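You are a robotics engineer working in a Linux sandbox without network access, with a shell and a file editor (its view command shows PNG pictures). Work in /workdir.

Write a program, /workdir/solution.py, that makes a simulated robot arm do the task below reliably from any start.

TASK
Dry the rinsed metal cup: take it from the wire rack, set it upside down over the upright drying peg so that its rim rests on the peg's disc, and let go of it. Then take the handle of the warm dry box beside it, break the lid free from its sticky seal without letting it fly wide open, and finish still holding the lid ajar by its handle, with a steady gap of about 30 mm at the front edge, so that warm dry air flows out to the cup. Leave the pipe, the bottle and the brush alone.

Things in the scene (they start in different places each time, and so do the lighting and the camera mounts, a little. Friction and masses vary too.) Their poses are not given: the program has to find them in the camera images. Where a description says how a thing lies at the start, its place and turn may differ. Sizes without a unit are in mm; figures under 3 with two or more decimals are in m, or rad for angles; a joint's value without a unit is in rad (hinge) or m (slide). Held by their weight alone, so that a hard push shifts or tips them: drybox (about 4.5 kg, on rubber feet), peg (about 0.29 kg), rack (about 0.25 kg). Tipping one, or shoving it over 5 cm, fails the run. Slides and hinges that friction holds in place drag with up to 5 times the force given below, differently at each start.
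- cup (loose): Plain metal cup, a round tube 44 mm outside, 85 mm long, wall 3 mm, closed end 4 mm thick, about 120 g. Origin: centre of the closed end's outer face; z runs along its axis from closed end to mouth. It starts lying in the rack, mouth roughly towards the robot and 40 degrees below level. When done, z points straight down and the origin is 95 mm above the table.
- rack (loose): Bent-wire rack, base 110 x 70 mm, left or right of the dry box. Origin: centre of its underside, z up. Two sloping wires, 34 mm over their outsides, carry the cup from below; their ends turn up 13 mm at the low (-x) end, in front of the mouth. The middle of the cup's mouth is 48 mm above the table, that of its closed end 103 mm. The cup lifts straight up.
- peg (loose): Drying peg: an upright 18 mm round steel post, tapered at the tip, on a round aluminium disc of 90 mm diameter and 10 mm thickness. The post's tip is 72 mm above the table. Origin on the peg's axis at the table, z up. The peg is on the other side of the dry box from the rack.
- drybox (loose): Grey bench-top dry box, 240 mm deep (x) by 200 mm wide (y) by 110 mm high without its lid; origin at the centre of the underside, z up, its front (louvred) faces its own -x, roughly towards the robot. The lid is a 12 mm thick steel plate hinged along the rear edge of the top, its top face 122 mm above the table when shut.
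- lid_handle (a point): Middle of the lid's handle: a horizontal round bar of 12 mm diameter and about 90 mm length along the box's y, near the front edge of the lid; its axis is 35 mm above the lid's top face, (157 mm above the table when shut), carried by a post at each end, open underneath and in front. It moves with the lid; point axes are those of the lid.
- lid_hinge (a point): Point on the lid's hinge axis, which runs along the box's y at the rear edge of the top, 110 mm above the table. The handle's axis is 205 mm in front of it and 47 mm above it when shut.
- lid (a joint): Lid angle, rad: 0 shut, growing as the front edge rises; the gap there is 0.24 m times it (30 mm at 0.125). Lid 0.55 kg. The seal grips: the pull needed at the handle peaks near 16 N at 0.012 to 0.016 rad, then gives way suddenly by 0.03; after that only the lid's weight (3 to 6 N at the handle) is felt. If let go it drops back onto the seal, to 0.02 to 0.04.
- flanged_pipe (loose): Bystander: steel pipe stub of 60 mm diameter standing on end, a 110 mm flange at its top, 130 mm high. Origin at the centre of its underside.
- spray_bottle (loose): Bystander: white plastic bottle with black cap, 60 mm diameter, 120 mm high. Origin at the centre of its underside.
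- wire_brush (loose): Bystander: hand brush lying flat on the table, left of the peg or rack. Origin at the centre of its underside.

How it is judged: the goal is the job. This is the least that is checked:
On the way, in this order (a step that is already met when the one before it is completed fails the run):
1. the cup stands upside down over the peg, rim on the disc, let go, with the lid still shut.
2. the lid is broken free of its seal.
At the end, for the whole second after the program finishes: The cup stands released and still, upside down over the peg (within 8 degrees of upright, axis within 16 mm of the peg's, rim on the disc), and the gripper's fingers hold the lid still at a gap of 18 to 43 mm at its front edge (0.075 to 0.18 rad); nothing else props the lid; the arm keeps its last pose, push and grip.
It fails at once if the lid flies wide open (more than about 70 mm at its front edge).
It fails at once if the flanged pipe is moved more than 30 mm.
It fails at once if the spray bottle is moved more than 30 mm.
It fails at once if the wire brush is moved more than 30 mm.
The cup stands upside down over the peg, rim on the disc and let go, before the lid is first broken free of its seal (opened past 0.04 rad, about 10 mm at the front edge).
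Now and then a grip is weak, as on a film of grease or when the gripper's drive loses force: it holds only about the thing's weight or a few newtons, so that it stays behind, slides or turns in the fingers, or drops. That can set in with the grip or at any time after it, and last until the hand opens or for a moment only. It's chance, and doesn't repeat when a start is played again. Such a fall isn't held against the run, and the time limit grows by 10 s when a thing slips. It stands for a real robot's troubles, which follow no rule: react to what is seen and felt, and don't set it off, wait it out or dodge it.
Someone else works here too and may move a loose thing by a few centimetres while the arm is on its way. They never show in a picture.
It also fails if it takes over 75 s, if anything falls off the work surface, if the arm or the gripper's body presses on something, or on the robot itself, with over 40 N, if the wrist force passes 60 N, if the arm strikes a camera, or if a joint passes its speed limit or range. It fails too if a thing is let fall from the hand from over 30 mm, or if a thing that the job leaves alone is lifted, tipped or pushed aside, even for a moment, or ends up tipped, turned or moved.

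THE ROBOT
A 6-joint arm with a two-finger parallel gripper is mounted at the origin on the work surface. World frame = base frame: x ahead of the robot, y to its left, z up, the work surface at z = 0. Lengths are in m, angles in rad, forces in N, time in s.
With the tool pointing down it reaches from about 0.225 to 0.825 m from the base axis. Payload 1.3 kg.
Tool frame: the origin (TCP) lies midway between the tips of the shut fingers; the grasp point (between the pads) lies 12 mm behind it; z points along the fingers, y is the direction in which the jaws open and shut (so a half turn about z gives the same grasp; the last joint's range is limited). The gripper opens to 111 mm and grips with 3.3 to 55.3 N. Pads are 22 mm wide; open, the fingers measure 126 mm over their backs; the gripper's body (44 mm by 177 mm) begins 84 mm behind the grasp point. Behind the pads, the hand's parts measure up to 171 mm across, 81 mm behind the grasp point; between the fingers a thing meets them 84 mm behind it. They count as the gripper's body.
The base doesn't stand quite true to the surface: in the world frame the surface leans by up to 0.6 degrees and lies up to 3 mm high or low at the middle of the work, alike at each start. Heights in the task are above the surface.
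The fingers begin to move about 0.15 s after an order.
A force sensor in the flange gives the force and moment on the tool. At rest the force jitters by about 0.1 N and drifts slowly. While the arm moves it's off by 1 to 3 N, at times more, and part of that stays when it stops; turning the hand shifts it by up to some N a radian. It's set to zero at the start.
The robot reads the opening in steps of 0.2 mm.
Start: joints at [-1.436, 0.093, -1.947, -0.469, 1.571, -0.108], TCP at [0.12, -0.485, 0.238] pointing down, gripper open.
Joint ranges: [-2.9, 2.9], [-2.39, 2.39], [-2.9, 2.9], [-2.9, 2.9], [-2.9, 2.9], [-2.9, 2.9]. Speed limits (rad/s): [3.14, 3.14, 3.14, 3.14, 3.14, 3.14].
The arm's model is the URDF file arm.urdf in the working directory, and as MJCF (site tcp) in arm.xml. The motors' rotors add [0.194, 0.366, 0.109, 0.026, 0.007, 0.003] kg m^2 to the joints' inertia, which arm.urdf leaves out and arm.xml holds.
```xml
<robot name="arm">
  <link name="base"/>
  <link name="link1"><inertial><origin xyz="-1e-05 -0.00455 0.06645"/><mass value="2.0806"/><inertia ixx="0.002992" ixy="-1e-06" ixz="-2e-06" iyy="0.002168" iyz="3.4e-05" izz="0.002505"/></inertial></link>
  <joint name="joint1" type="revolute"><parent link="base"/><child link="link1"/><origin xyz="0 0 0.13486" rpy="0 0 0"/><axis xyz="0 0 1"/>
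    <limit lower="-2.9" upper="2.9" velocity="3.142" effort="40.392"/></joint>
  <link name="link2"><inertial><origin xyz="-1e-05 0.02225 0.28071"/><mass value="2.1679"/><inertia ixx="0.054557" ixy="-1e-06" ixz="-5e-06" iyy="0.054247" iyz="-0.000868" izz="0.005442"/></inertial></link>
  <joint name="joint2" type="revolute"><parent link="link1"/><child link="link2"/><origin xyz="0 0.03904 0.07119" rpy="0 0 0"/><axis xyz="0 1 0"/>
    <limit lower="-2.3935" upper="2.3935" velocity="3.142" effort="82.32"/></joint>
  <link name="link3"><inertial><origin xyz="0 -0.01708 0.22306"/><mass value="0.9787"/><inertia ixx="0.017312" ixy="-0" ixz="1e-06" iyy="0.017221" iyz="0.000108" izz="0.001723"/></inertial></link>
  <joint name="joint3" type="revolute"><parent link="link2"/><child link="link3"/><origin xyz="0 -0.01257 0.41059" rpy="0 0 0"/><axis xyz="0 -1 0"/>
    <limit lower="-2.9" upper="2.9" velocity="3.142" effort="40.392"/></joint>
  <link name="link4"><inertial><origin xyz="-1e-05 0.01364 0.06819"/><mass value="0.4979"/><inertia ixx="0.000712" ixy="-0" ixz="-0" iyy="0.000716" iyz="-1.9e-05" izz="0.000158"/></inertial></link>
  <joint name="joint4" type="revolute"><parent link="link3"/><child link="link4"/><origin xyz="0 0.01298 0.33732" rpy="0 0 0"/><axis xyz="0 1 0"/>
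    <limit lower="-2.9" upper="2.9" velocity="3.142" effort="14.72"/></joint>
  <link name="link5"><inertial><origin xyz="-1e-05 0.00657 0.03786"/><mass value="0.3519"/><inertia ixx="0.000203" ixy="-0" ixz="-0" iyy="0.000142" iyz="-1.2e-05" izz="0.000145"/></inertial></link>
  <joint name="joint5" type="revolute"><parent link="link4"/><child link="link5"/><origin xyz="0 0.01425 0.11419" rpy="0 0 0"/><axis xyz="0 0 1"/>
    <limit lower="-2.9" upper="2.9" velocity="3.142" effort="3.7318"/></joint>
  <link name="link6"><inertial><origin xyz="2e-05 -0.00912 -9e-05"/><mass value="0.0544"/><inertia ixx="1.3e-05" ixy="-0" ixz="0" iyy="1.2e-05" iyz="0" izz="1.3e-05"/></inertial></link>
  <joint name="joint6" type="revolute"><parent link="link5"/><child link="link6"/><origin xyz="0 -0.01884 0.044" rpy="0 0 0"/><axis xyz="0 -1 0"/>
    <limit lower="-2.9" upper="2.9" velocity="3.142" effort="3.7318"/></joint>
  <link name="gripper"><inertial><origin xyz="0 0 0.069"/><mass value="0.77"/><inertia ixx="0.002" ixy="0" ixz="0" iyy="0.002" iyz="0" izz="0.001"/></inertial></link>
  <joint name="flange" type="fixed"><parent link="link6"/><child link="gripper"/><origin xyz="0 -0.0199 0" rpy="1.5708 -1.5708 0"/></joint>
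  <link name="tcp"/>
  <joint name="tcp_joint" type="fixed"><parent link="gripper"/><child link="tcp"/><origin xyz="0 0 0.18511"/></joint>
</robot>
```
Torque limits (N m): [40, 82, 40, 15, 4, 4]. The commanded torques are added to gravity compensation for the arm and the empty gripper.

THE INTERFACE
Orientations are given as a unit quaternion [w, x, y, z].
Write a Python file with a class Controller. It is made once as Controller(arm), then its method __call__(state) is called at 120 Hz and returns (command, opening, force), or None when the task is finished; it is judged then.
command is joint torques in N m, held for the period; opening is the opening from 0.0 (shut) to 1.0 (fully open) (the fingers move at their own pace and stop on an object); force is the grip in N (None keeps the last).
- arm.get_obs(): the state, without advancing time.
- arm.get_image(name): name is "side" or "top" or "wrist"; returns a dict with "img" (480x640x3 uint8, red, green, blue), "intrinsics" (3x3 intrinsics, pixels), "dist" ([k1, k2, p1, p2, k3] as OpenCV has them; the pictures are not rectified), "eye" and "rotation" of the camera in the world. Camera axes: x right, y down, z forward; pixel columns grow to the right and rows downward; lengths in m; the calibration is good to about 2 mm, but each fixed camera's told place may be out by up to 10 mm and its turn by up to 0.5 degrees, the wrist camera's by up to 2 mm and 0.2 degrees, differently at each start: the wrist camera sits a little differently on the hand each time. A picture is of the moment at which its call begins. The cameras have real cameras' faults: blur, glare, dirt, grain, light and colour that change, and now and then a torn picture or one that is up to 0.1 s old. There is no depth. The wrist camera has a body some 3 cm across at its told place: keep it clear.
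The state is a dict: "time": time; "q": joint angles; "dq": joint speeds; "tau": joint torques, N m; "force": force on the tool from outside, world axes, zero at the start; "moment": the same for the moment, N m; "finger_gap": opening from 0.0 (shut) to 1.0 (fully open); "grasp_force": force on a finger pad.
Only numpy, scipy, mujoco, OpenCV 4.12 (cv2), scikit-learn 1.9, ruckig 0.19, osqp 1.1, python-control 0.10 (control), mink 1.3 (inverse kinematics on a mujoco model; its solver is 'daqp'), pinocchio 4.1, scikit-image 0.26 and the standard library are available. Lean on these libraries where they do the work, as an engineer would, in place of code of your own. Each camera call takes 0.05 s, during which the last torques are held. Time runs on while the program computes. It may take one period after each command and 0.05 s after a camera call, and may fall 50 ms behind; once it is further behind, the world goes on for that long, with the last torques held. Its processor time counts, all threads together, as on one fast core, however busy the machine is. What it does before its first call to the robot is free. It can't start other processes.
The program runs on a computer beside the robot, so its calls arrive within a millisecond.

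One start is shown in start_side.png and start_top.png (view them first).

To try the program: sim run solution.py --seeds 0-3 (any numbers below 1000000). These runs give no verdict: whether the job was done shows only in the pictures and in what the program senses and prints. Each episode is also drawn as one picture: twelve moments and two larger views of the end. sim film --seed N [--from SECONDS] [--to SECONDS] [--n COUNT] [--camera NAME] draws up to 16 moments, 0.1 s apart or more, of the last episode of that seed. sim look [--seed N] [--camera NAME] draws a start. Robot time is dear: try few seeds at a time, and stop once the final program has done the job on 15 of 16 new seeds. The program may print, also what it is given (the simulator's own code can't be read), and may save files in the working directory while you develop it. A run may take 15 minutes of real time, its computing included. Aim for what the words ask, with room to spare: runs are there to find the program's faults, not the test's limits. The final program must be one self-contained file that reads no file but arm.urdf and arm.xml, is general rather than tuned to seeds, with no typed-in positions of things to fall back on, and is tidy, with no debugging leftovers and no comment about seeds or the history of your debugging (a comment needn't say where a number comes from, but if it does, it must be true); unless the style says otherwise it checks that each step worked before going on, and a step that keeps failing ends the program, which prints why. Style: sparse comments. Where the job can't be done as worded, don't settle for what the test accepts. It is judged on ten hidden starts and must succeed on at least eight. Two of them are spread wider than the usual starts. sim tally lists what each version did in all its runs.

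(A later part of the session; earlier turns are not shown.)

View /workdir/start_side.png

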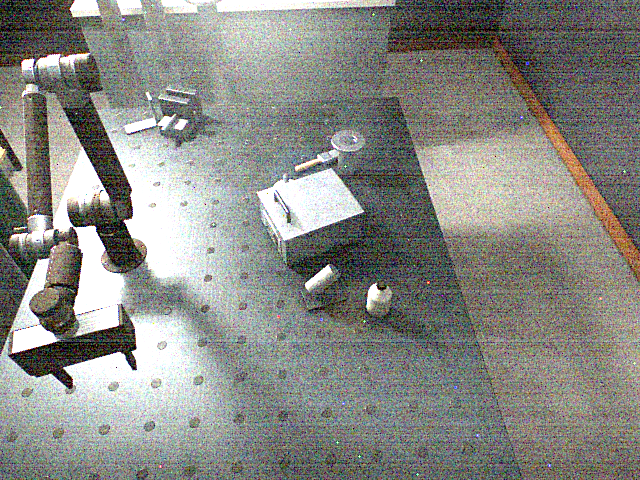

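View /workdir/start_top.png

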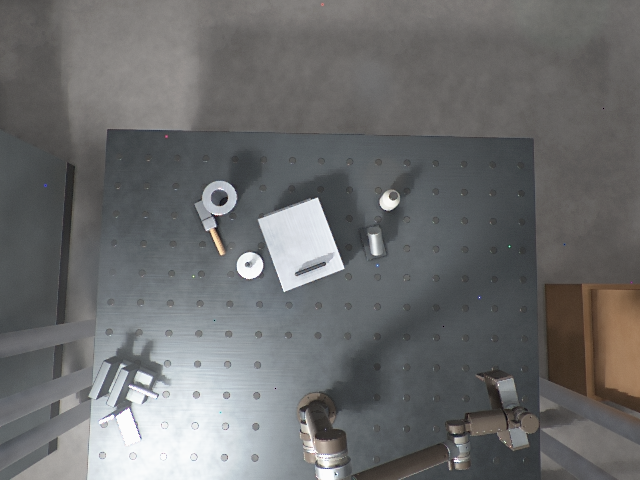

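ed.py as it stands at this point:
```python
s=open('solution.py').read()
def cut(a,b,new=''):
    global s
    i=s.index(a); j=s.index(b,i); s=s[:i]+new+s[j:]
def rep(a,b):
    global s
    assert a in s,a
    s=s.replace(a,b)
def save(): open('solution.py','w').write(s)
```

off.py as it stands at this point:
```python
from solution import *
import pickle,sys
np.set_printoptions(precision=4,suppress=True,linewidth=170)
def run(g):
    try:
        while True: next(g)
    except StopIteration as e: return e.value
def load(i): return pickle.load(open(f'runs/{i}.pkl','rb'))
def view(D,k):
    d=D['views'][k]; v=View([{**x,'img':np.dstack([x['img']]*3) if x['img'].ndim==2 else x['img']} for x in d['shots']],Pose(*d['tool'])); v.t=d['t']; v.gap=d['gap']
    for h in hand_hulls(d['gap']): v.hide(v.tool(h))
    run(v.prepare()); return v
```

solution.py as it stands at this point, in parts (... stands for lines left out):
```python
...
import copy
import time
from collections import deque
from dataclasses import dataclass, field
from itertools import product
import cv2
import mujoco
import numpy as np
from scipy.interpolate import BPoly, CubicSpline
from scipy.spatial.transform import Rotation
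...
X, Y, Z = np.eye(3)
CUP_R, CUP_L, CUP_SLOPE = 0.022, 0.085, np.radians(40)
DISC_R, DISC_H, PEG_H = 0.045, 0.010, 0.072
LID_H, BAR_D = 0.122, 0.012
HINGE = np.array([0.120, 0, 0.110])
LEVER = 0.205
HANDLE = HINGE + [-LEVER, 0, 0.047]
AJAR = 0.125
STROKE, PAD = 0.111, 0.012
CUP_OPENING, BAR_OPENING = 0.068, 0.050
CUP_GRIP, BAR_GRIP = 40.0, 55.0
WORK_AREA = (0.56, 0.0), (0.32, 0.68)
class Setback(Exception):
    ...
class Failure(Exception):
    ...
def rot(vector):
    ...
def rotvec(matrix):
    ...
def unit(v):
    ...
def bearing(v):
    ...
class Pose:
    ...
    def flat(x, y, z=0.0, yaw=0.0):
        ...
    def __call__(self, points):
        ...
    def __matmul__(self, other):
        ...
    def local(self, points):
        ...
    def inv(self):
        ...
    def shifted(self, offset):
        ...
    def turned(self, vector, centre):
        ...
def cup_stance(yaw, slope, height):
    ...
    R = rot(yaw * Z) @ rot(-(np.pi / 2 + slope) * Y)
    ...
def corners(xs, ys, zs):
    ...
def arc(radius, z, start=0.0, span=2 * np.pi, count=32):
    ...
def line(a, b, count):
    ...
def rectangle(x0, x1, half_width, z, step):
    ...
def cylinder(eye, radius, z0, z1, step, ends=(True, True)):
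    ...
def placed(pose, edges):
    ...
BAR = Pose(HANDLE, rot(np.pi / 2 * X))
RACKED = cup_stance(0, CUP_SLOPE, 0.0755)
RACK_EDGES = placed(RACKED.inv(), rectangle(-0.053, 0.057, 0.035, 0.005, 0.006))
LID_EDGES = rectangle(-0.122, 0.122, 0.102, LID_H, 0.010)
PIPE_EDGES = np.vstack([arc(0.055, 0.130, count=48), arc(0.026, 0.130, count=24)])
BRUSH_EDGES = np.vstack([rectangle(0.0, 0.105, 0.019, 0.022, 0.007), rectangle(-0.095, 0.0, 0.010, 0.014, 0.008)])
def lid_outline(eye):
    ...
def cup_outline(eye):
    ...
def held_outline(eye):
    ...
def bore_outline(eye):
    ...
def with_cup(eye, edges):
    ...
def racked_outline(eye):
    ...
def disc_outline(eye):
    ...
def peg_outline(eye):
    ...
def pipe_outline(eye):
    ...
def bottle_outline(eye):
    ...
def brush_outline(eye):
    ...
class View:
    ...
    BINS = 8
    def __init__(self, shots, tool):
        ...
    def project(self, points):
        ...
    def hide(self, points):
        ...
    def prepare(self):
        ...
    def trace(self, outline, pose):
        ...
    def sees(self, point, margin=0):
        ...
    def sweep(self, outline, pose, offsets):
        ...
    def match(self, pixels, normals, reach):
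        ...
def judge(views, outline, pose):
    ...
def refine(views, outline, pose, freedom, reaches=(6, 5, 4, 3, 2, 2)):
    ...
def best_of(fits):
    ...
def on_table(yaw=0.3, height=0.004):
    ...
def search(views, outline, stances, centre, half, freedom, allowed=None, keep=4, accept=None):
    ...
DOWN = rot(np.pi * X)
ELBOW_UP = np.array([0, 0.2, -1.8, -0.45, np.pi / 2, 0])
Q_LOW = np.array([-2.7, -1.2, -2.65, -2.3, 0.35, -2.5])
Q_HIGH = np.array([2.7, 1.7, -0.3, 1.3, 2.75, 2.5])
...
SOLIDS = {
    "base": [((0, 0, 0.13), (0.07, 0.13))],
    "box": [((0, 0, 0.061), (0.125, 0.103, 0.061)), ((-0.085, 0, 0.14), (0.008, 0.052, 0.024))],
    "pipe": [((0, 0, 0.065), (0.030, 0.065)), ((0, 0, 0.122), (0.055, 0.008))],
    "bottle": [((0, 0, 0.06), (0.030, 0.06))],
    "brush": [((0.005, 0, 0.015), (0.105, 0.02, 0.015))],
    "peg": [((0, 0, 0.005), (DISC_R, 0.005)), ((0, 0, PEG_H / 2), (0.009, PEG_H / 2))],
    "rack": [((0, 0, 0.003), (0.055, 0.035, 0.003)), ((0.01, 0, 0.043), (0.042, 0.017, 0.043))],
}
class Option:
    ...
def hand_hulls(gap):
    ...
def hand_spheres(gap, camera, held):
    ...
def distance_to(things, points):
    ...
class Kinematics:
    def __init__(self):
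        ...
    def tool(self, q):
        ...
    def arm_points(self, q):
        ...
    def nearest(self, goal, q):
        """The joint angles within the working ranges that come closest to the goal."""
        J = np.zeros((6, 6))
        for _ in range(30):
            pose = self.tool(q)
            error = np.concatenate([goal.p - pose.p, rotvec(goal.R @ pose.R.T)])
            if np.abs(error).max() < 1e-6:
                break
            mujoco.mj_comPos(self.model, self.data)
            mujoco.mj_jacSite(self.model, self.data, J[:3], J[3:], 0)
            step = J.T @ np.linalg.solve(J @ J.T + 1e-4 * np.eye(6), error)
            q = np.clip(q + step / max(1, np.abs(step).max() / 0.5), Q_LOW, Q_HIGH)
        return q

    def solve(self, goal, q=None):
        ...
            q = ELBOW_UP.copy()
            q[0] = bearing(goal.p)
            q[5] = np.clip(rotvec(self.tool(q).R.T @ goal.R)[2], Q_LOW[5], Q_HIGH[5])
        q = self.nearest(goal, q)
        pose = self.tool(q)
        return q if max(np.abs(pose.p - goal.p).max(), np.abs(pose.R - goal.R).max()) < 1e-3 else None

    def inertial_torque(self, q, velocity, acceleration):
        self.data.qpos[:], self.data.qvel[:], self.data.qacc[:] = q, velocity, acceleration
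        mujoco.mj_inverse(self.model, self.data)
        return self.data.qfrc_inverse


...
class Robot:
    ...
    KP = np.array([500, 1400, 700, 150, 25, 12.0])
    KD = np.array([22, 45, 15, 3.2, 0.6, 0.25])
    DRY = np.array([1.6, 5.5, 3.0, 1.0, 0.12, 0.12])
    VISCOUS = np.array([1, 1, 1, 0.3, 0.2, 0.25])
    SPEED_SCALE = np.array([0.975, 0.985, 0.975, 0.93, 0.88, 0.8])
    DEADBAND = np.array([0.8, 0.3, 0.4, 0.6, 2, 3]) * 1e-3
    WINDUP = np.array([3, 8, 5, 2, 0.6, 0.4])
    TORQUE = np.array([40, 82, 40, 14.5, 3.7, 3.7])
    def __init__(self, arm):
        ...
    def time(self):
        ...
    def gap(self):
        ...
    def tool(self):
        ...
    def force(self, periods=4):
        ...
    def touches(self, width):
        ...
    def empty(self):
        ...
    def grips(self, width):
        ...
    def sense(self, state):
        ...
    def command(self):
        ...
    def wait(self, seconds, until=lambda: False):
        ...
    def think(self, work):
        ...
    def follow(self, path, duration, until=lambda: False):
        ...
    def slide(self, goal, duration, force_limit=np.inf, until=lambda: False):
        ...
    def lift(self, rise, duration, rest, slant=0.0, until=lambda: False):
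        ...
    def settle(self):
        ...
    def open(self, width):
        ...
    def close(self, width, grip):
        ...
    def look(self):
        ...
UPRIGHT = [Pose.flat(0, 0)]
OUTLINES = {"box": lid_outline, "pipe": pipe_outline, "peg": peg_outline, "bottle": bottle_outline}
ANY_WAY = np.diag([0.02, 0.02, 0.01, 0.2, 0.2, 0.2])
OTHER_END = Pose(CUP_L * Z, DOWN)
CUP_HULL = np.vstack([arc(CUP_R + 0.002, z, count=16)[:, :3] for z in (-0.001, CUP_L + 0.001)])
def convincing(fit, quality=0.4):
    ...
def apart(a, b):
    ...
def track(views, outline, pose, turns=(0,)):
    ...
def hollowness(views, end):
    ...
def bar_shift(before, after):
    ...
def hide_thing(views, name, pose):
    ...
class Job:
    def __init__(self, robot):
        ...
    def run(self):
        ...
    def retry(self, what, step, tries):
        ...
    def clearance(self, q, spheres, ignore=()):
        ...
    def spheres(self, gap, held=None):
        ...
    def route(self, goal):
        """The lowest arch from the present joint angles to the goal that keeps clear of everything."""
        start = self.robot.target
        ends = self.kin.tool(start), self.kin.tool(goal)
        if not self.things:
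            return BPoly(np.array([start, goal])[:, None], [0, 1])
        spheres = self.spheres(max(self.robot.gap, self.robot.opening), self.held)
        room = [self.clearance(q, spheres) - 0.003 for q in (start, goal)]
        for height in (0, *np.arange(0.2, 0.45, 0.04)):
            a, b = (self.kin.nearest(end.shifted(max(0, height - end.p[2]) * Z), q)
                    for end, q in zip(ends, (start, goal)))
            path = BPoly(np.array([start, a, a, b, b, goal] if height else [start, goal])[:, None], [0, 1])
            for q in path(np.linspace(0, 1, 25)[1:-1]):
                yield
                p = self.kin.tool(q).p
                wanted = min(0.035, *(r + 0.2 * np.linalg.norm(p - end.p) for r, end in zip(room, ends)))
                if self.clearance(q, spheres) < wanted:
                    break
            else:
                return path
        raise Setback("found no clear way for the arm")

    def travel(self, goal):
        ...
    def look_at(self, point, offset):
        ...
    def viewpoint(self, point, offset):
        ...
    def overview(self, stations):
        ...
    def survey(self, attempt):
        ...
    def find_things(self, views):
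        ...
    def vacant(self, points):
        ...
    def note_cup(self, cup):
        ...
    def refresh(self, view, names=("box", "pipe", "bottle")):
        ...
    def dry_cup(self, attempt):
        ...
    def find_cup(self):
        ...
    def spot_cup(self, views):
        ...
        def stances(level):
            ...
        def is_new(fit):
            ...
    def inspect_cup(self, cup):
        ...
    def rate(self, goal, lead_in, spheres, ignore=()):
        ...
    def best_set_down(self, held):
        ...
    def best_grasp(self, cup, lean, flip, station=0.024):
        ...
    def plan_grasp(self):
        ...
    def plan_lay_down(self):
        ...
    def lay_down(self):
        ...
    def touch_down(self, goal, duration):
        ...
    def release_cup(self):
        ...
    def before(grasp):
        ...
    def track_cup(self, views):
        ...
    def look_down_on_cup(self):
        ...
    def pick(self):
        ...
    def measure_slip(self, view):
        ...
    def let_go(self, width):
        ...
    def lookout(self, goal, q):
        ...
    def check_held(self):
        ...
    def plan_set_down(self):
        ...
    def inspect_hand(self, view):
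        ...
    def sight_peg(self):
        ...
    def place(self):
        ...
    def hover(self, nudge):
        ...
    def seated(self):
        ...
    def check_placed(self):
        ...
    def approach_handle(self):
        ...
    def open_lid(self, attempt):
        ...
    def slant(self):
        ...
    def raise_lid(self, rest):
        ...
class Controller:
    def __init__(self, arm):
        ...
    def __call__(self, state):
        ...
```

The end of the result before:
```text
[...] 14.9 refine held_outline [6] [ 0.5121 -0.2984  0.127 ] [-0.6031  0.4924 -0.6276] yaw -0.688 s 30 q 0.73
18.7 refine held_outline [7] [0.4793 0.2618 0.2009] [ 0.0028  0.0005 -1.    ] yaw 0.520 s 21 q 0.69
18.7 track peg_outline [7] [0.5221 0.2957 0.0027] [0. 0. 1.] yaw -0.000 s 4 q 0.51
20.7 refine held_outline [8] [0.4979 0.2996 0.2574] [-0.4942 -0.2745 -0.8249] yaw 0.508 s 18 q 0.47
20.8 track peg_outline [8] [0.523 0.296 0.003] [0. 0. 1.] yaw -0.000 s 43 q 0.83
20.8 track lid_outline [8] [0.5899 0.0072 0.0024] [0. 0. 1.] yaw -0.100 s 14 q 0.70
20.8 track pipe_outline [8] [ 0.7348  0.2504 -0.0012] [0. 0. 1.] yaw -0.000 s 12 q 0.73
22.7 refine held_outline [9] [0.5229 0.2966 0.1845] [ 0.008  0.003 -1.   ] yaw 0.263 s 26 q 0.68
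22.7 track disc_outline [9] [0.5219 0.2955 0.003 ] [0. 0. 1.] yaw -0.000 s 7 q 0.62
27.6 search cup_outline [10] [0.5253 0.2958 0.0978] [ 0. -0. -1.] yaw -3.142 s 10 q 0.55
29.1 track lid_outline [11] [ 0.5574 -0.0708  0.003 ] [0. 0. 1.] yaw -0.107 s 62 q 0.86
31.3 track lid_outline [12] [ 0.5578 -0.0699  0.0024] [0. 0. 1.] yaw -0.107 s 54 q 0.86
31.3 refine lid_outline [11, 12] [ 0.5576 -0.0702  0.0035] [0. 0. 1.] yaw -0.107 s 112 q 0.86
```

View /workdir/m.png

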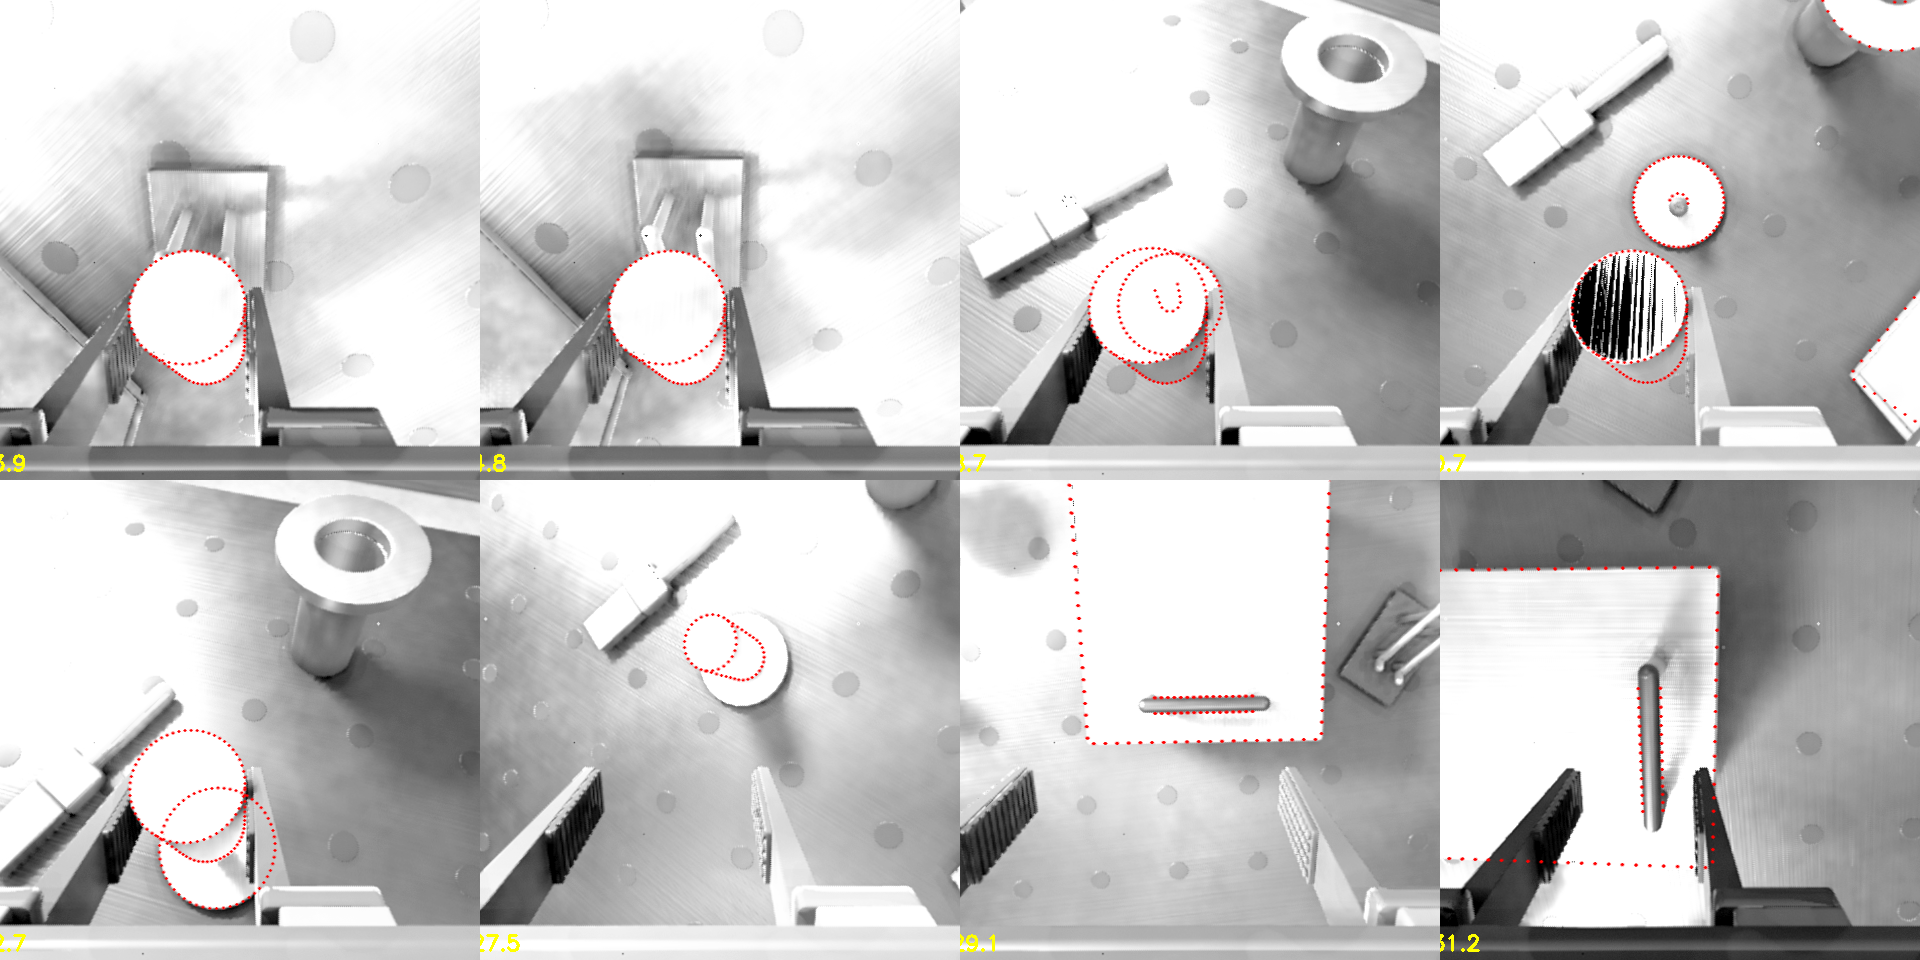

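```bash
cd /workdir; python - <<'E'
from ed import *
rep("        J = np.zeros((6, 6))\n","        J, best, least = np.zeros((6, 6)), q, np.inf\n")
rep('''            if np.abs(error).max() < 1e-6:
''','''            miss = np.linalg.norm(error * [1, 1, 1, 0.2, 0.2, 0.2])
            if miss < least:
                best, least = q, miss
            if miss < 1e-6:
''')
rep("Q_LOW, Q_HIGH)\n        return q\n","Q_LOW, Q_HIGH)\n        return best\n")
rep("    def inertial_torque",'''    def raised(self, q, height):
        """The tool lifted straight up to the height or, beyond reach, swung up from the shoulder."""
        pose = self.tool(q)
        rise = max(0, height - pose.p[2])
        lifted = self.solve(pose.shifted(rise * Z), q)
        return q - np.eye(6)[1] * rise / np.hypot(*pose.p[:2]) if lifted is None else lifted

    def inertial_torque''')
cut("            a, b = (self.kin.nearest(end","            path = BPoly","            a, b = self.kin.raised(start, height), self.kin.raised(goal, height)\n")
save()
E
sed -i 's/range(60)/range(150)/' stress.py; export OPENBLAS_NUM_THREADS=1; for k in 4 5 6 7; do python stress.py $k > s$k.txt & done; wait; cat s[4-7].txt | grep -v '^ \['; python - <<'E'
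from off import *
D=load(21155); print([(round(v['t'],1),round(float(v['tool'][0][2]),4)) for v in D['views']])
E
python show.py 21155 >/dev/null
```

View /workdir/p.png

```text
Counter() Counter({40: 82, 32: 53, 47: 9, 25: 4, 17: 1, 55: 1})
[[ 0.0125  0.0192 -0.0142  1.6303]
Counter() Counter({40: 82, 32: 50, 25: 8, 47: 4, 55: 3, 17: 2, 10: 1})
[[ 0.0177  0.02   -0.0145  1.6303]
Counter() Counter({40: 80, 32: 55, 25: 7, 47: 6, 17: 2})
[[ 0.0054  0.028  -0.0144  1.6303]
Counter() Counter({40: 76, 32: 53, 47: 9, 25: 8, 17: 3, 62: 1})
[[ 0.0061  0.027  -0.0151  1.6303]
[(2.2, 0.3896), (3.8, 0.3901), (5.3, 0.3896), (9.9, 0.1764), (12.3, 0.1498), (14.2, 0.0744), (15.1, 0.0991), (18.9, 0.1628), (20.6, 0.1496), (29.0, 0.1941), (30.8, 0.2825), (32.7, 0.2004), (35.5, 0.1411), (38.1, 0.1513), (40.1, 0.1667)]
```

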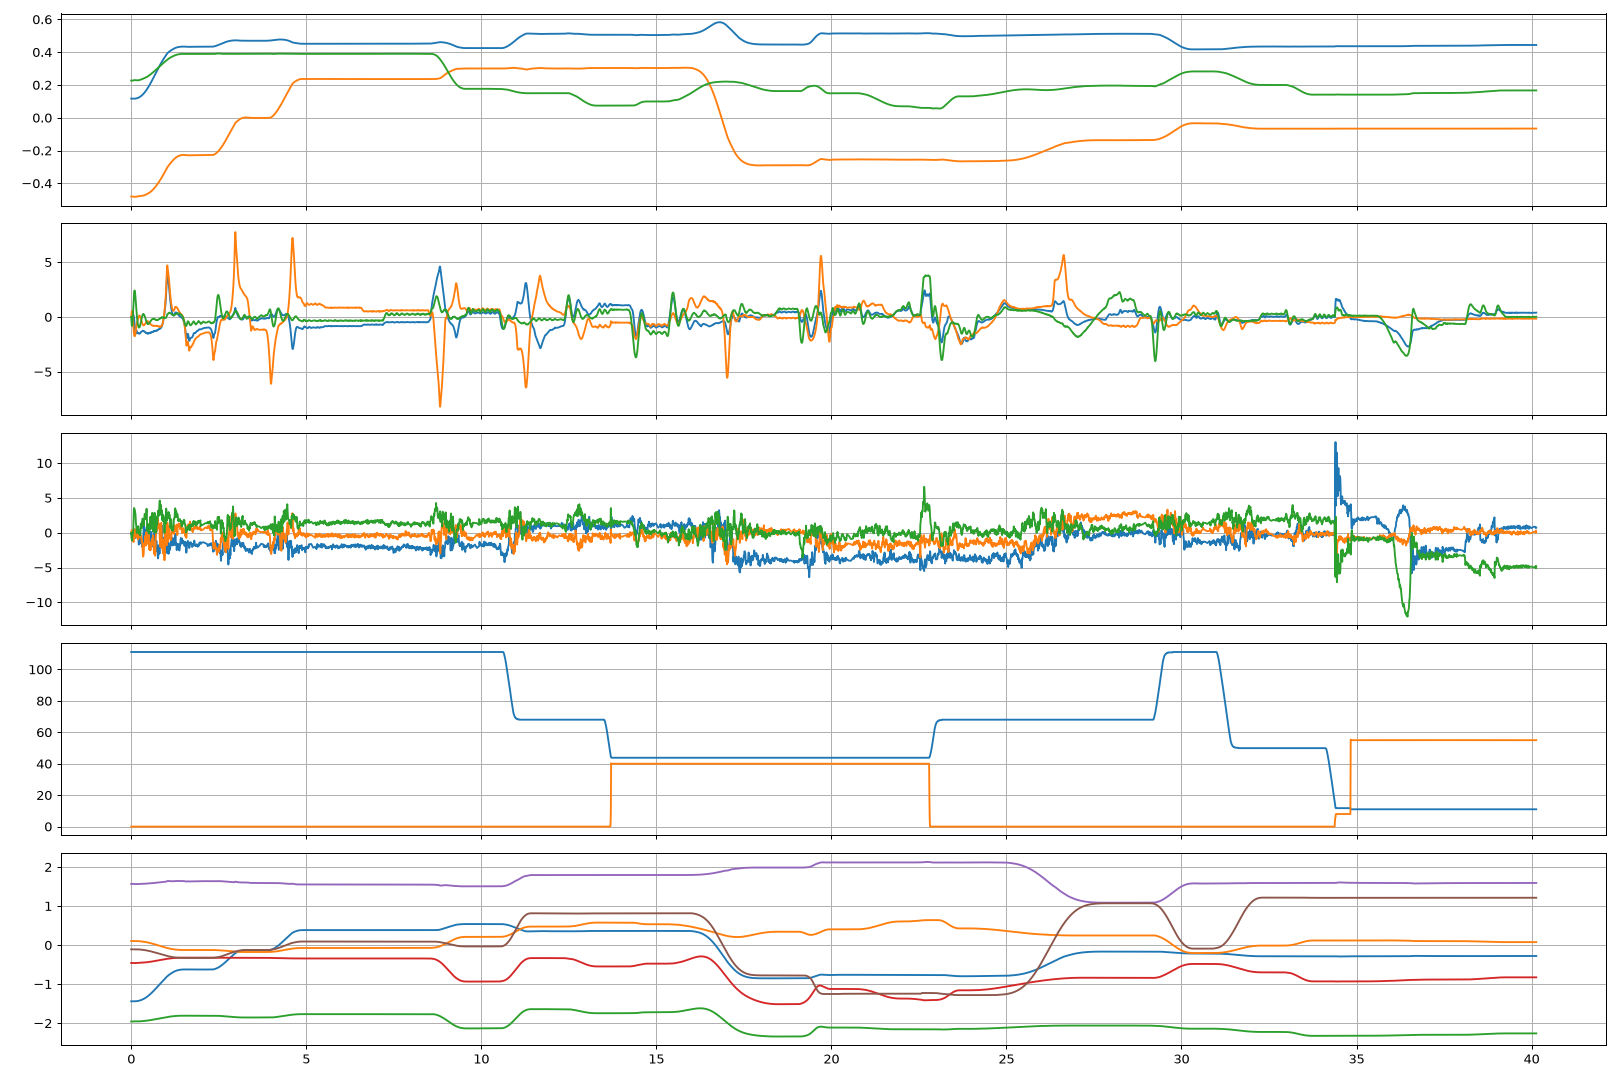

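```bash
cd /workdir; python -m pyflakes solution.py; for r in 2000-2007 2008-2015; do sim run solution.py --seeds $r; done | grep -v printed: | sed 's/(forces smoothed.*limit)//' > f2.txt; grep -v drawn f2.txt; python - <<'E'
import re,cv2,numpy as np
I=[]
for f in re.findall(r'picture: (\S+)',open('f2.txt').read()):
    a=cv2.imread(f); I.append(cv2.putText(np.hstack([cv2.resize(a[675:,:600],(200,150))[:,30:170].repeat(1,0).copy() if 0 else cv2.resize(a[675:,100:450],(170,220)),cv2.resize(a[820:990,750:1050],(388,220),interpolation=cv2.INTER_CUBIC)]),f[-8:-4],(175,18),0,.6,(0,255,255),2))
cv2.imwrite('m.png',np.vstack([np.hstack(I[i:i+4]) for i in range(0,16,4)]))
E
sim film --seed 2003 --from 21 --to 38 --n 4 --camera side; sim tally | tail -8
```

View /workdir/m.png

```text
seed 2000: ran (36.42 s)
  peaks : {'wrist_N': 12.11, 'joint_speed': 0.56}; upsets: ['peg was moved 18 mm at 16.8 s']
    18.6 s: the cup has slid in the fingers
    18.6 s: the peg has been moved
    35.1 s: holding the lid 31 mm ajar
seed 2001: ran (38.35 s)
  peaks : {'wrist_N': 11.06, 'joint_speed': 0.56}
    37.0 s: holding the lid 31 mm ajar
seed 2002: ran (37.13 s)
  peaks : {'wrist_N': 12.25, 'joint_speed': 0.54}
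    35.8 s: holding the lid 31 mm ajar
seed 2003: ran (36.32 s)
  peaks : {'wrist_N': 10.65, 'joint_speed': 0.55}
    35.0 s: holding the lid 31 mm ajar
seed 2004: ran (40.28 s)
  peaks : {'wrist_N': 12.31, 'joint_speed': 0.54}; upsets: ['peg was moved 35 mm at 16.9 s']
    18.8 s: the peg has been moved
    39.0 s: holding the lid 30 mm ajar
seed 2005: ran (37.4 s)
  peaks : {'wrist_N': 12.7, 'joint_speed': 0.54}; upsets: ['peg was moved 27 mm at 17.6 s']
    18.9 s: the peg has been moved
    36.1 s: holding the lid 31 mm ajar
seed 2006: ran (36.6 s)
  peaks : {'wrist_N': 12.86, 'joint_speed': 0.54}; upsets: ['peg was moved 24 mm at 16.5 s']
    18.4 s: the peg has been moved
    35.3 s: holding the lid 31 mm ajar
seed 2007: ran (37.23 s)
  peaks : {'wrist_N': 11.98, 'joint_speed': 0.54}; upsets: ['peg was moved 34 mm at 16.8 s']
    18.6 s: the peg has been moved
    35.9 s: holding the lid 31 mm ajar
8 run
seed 2008: ran (39.37 s)
  peaks : {'wrist_N': 12.27, 'joint_speed': 0.54}
    38.1 s: holding the lid 31 mm ajar
seed 2009: ran (36.27 s)
  peaks : {'wrist_N': 12.2, 'joint_speed': 0.55}; upsets: ['peg was moved 31 mm at 16.8 s']
    18.5 s: the peg has been moved
    35.0 s: holding the lid 31 mm ajar
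seed 2010: ran (36.23 s)
  peaks : {'wrist_N': 12.26, 'joint_speed': 0.54}
    34.9 s: holding the lid 31 mm ajar
seed 2011: ran (35.71 s)
  peaks : {'wrist_N': 11.61, 'joint_speed': 0.54}; upsets: ['peg was moved 30 mm at 17.0 s']
    18.0 s: the peg has been moved
    34.4 s: holding the lid 31 mm ajar
seed 2012: ran (35.77 s)
  peaks : {'wrist_N': 11.68, 'joint_speed': 0.54}
    34.5 s: holding the lid 31 mm ajar
seed 2013: ran (36.95 s, 0.15 s of it while the program computed)
  peaks : {'wrist_N': 11.98, 'joint_speed': 0.54}; upsets: ['peg was moved 24 mm at 17.0 s']
    18.9 s: the peg has been moved
    35.6 s: holding the lid 30 mm ajar
seed 2014: ran (36.33 s, 0.05 s of it while the program computed)
  peaks : {'wrist_N': 13.04, 'joint_speed': 0.55}; upsets: ['peg was moved 28 mm at 16.7 s']
    17.8 s: the peg has been moved
    35.0 s: holding the lid 30 mm ajar
seed 2015: ran (36.96 s)
  peaks : {'wrist_N': 13.44, 'joint_speed': 0.55}; upsets: ['peg was moved 31 mm at 17.5 s']
    19.0 s: the peg has been moved
    35.7 s: holding the lid 30 mm ajar
8 run
picture: /workdir/pics/part_1_2003.png
version 13, dev.py: 1 runs, on seeds 34; peak wrist force 8 N, highest fall 60 mm, largest shift of a thing to be left alone 1 mm
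version 14, dev.py: 1 runs, on seeds 35; peak wrist force 13 N, highest fall 110 mm, largest shift of a thing to be left alone 78 mm
version 15, dev.py: 1 runs, on seeds 29; peak wrist force 12 N, highest fall 0 mm, largest shift of a thing to be left alone 2 mm
version 16, dev.py: 3 runs, on seeds 34,36-37; peak wrist force 13 N, highest fall 142 mm, largest shift of a thing to be left alone 1 mm
version 17, dev.py: 1 runs, on seeds 36; peak wrist force 12 N, highest fall 166 mm, largest shift of a thing to be left alone 1 mm
version 18, solution.py: 8 runs, on seeds 1000-1007; peak wrist force 13 N, highest fall 0 mm, largest shift of a thing to be left alone 2 mm
version 19, dev.py: 2 runs, on seeds 1003-1004; peak wrist force 12 N, highest fall 0 mm, largest shift of a thing to be left alone 1 mm
version 20, solution.py as it stands: 16 runs, on seeds 2000-2015; peak wrist force 13 N, highest fall 0 mm, largest shift of a thing to be left alone 2 mm
```

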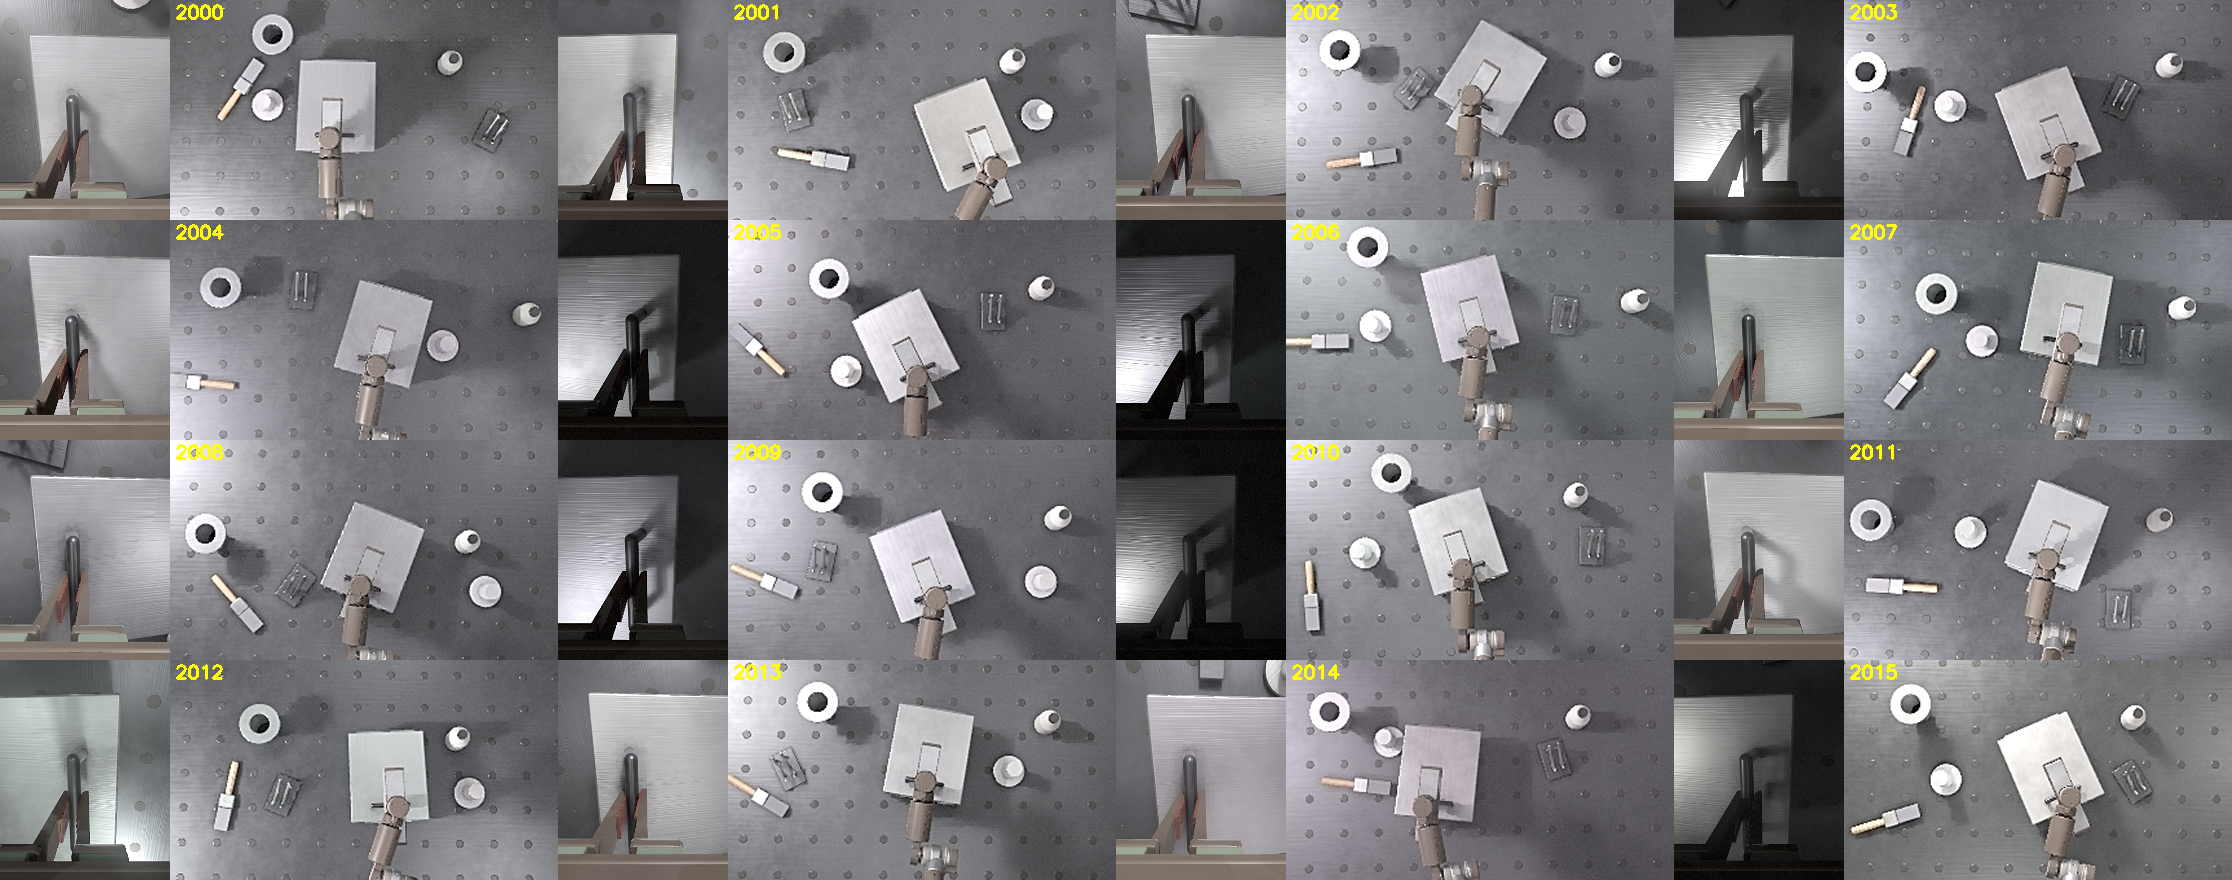

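```bash
cd /workdir; sim tally | head -14; python show.py 59944 | cut -c1-140 | head -40; p=$(sim film --seed 35 --from 16 --to 52 --n 16 --camera top | cut -d' ' -f2); cp $p m.png
```

View /workdir/m.png

```text
versions 1-8: 33 runs
version 9, dev.py: 4 runs, on seeds 30-33; peak wrist force 29 N, highest fall 0 mm, largest shift of a thing to be left alone 3 mm
version 10, dev.py: 3 runs, on seeds 31-33; peak wrist force 14 N, highest fall 111 mm, largest shift of a thing to be left alone 2 mm
version 11, dev.py: 2 runs, on seeds 31-32; peak wrist force 14 N, highest fall 126 mm, largest shift of a thing to be left alone 2 mm
version 12, dev.py: 1 runs, on seeds 0; peak wrist force 12 N, highest fall 0 mm, largest shift of a thing to be left alone 2 mm
version 13, dev.py: 1 runs, on seeds 34; peak wrist force 8 N, highest fall 60 mm, largest shift of a thing to be left alone 1 mm
version 14, dev.py: 1 runs, on seeds 35; peak wrist force 13 N, highest fall 110 mm, largest shift of a thing to be left alone 78 mm
version 15, dev.py: 1 runs, on seeds 29; peak wrist force 12 N, highest fall 0 mm, largest shift of a thing to be left alone 2 mm
version 16, dev.py: 3 runs, on seeds 34,36-37; peak wrist force 13 N, highest fall 142 mm, largest shift of a thing to be left alone 1 mm
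version 17, dev.py: 1 runs, on seeds 36; peak wrist force 12 N, highest fall 166 mm, largest shift of a thing to be left alone 1 mm
version 18, solution.py: 8 runs, on seeds 1000-1007; peak wrist force 13 N, highest fall 0 mm, largest shift of a thing to be left alone 2 mm
version 19, dev.py: 2 runs, on seeds 1003-1004; peak wrist force 12 N, highest fall 0 mm, largest shift of a thing to be left alone 1 mm
version 20, solution.py as it stands: 16 runs, on seeds 2000-2015; peak wrist force 13 N, highest fall 0 mm, largest shift of a thing to be left alone 2 mm
5.8 search lid_outline [1] [ 0.5263 -0.029   0.0002] [0. 0. 1.] yaw -0.002 s 87 q 0.92
5.8 refine lid_outline [0, 1, 2] [ 0.5264 -0.029  -0.0001] [0. 0. 1.] yaw -0.002 s 190 q 0.91
5.9 search pipe_outline [0, 1, 2] [ 0.6386  0.3248 -0.0018] [0. 0. 1.] yaw -0.000 s 54 q 0.88
6.0 search peg_outline [0, 1, 2] [0.5164 0.166  0.0009] [0. 0. 1.] yaw -0.000 s 86 q 0.83
6.2 search bottle_outline [0, 1, 2] [ 0.6235 -0.2852  0.0021] [0. 0. 1.] yaw -0.000 s 59 q 0.65
6.8 search brush_outline [2] [0.4856 0.3279 0.0001] [0. 0. 1.] yaw -2.816 s 43 q 0.78
7.7 search racked_outline [0, 1, 2] [ 0.5267 -0.2139  0.1015] [-0.7655  0.0278 -0.6428] yaw -0.036 s 108 q 0.65
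9.6 track racked_outline [3] [ 0.5264 -0.2138  0.1014] [-0.7656  0.0267 -0.6428] yaw -0.035 s 56 q 0.64
9.7 track lid_outline [3] [ 0.5262 -0.0293 -0.0003] [0. 0. 1.] yaw -0.007 s 29 q 0.85
9.7 track bottle_outline [3] [ 0.6228 -0.2849  0.0021] [0. 0. 1.] yaw -0.000 s 16 q 0.75
11.1 track racked_outline [4] [ 0.5254 -0.2139  0.1007] [-0.7655  0.0298 -0.6428] yaw -0.039 s 43 q 0.64
11.1 refine racked_outline [3, 4] [ 0.526  -0.2139  0.101 ] [-0.7655  0.0281 -0.6428] yaw -0.037 s 95 q 0.63
12.9 refine held_outline [5] [ 0.5249 -0.2141  0.1002] [-0.7643  0.0281 -0.6442] yaw -0.037 s 19 q 0.67
13.9 refine held_outline [6] [ 0.524  -0.2137  0.1258] [-0.7652  0.0299 -0.6431] yaw -0.037 s 19 q 0.69
17.2 refine held_outline [7] [0.444  0.2088 0.1943] [-0.0003  0.0052 -1.    ] yaw -0.527 s 20 q 0.71
17.2 track peg_outline [7] [0.5199 0.1443 0.0008] [0. 0. 1.] yaw -0.000 s 40 q 0.83
17.2 track lid_outline [7] [ 0.5271 -0.0274 -0.    ] [0. 0. 1.] yaw 0.006 s 26 q 0.81
17.2 track pipe_outline [7] [ 0.6395  0.3253 -0.0019] [0. 0. 1.] yaw -0.000 s 15 q 0.72
21.7 track racked_outline [9] [ 0.5267 -0.2171  0.101 ] [-0.7651  0.0381 -0.6428] yaw -0.050 s -1 q 0.18
21.7 search cup_outline [9] [ 0.503 -0.087  0.144] [-1.    -0.009  0.   ] yaw 0.009 s 9 q 0.30
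22.1 search cup_outline [9] [0.4646 0.3057 0.0237] [-0.0948 -0.9854 -0.1414] yaw 1.475 s 31 q 0.71
23.4 track cup_outline [10] [0.464  0.3091 0.0238] [-0.0595 -0.9882 -0.1414] yaw 1.510 s 22 q 0.47
24.9 track cup_outline [11] [0.4644 0.3032 0.0242] [-0.0713 -0.9874 -0.1414] yaw 1.498 s 33 q 0.67
24.9 refine cup_outline [10, 11] [0.4644 0.307  0.0255] [-0.0667 -0.9968 -0.0429] yaw 1.504 s 68 q 0.65
26.3 track cup_outline [12] [0.4588 0.2232 0.022 ] [0.0711 0.9965 0.0429] yaw -1.642 s 48 q 0.79
26.3 track peg_outline [12] [0.5204 0.1445 0.0008] [0. 0. 1.] yaw -0.000 s 47 q 0.85
28.3 track cup_outline [13] [0.4596 0.2223 0.0218] [0.0816 0.9957 0.0429] yaw -1.653 s 24 q 0.49
30.1 refine held_outline [14] [0.4594 0.2223 0.021 ] [0.0719 0.9972 0.0201] yaw -1.643 s 50 q 0.64
31.1 refine held_outline [15] [0.4597 0.2208 0.0472] [0.0735 0.9972 0.0126] yaw -1.644 s 47 q 0.61
39.1 track cup_outline [16] [0.2792 0.2382 0.0235] [ 0.4856 -0.8742 -0.0069] yaw 2.078 s 29 q 0.75
41.0 track cup_outline [17] [0.2815 0.2358 0.0244] [ 0.4865 -0.8737 -0.0069] yaw 2.079 s 30 q 0.74
42.8 refine held_outline [18] [0.2805 0.2378 0.0258] [ 0.4856 -0.8741 -0.0088] yaw 2.078 s 13 q 0.51
43.7 refine held_outline [19] [0.2802 0.2372 0.0525] [ 0.4849 -0.8745 -0.0109] yaw 2.077 s 13 q 0.51
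46.6 refine held_outline [20] [0.4595 0.2034 0.1929] [-0.002  -0.0006 -1.    ] yaw -0.790 s 14 q 0.66
46.6 track peg_outline [20] [0.5197 0.1445 0.0007] [0. 0. 1.] yaw -0.000 s 33 q 0.80
46.6 track lid_outline [20] [ 0.527 -0.027 -0.   ] [0. 0. 1.] yaw 0.008 s 37 q 0.83
46.6 track pipe_outline [20] [ 0.6386  0.3248 -0.0018] [0. 0. 1.] yaw -0.000 s 1 q 0.27
47.9 refine held_outline [21] [0.5193 0.1463 0.1808] [ 0.0008  0.002  -1.    ] yaw -0.782 s 19 q 0.69
47.9 track disc_outline [21] [0.5197 0.1438 0.0007] [0. 0. 1.] yaw -0.000 s 5 q 0.55
54.4 search cup_outline [22] [0.5216 0.1442 0.0951] [ 0. -0. -1.] yaw -3.142 s 18 q 0.49
```

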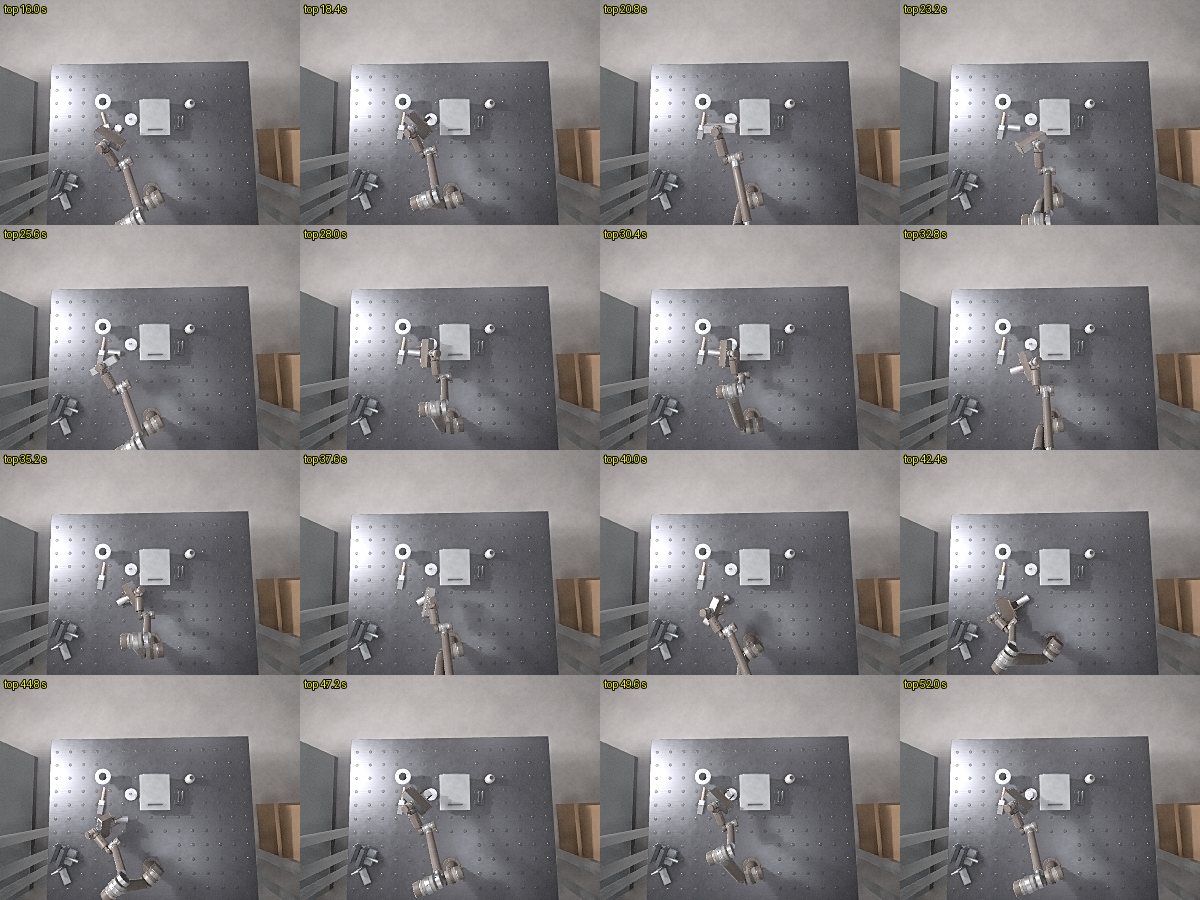

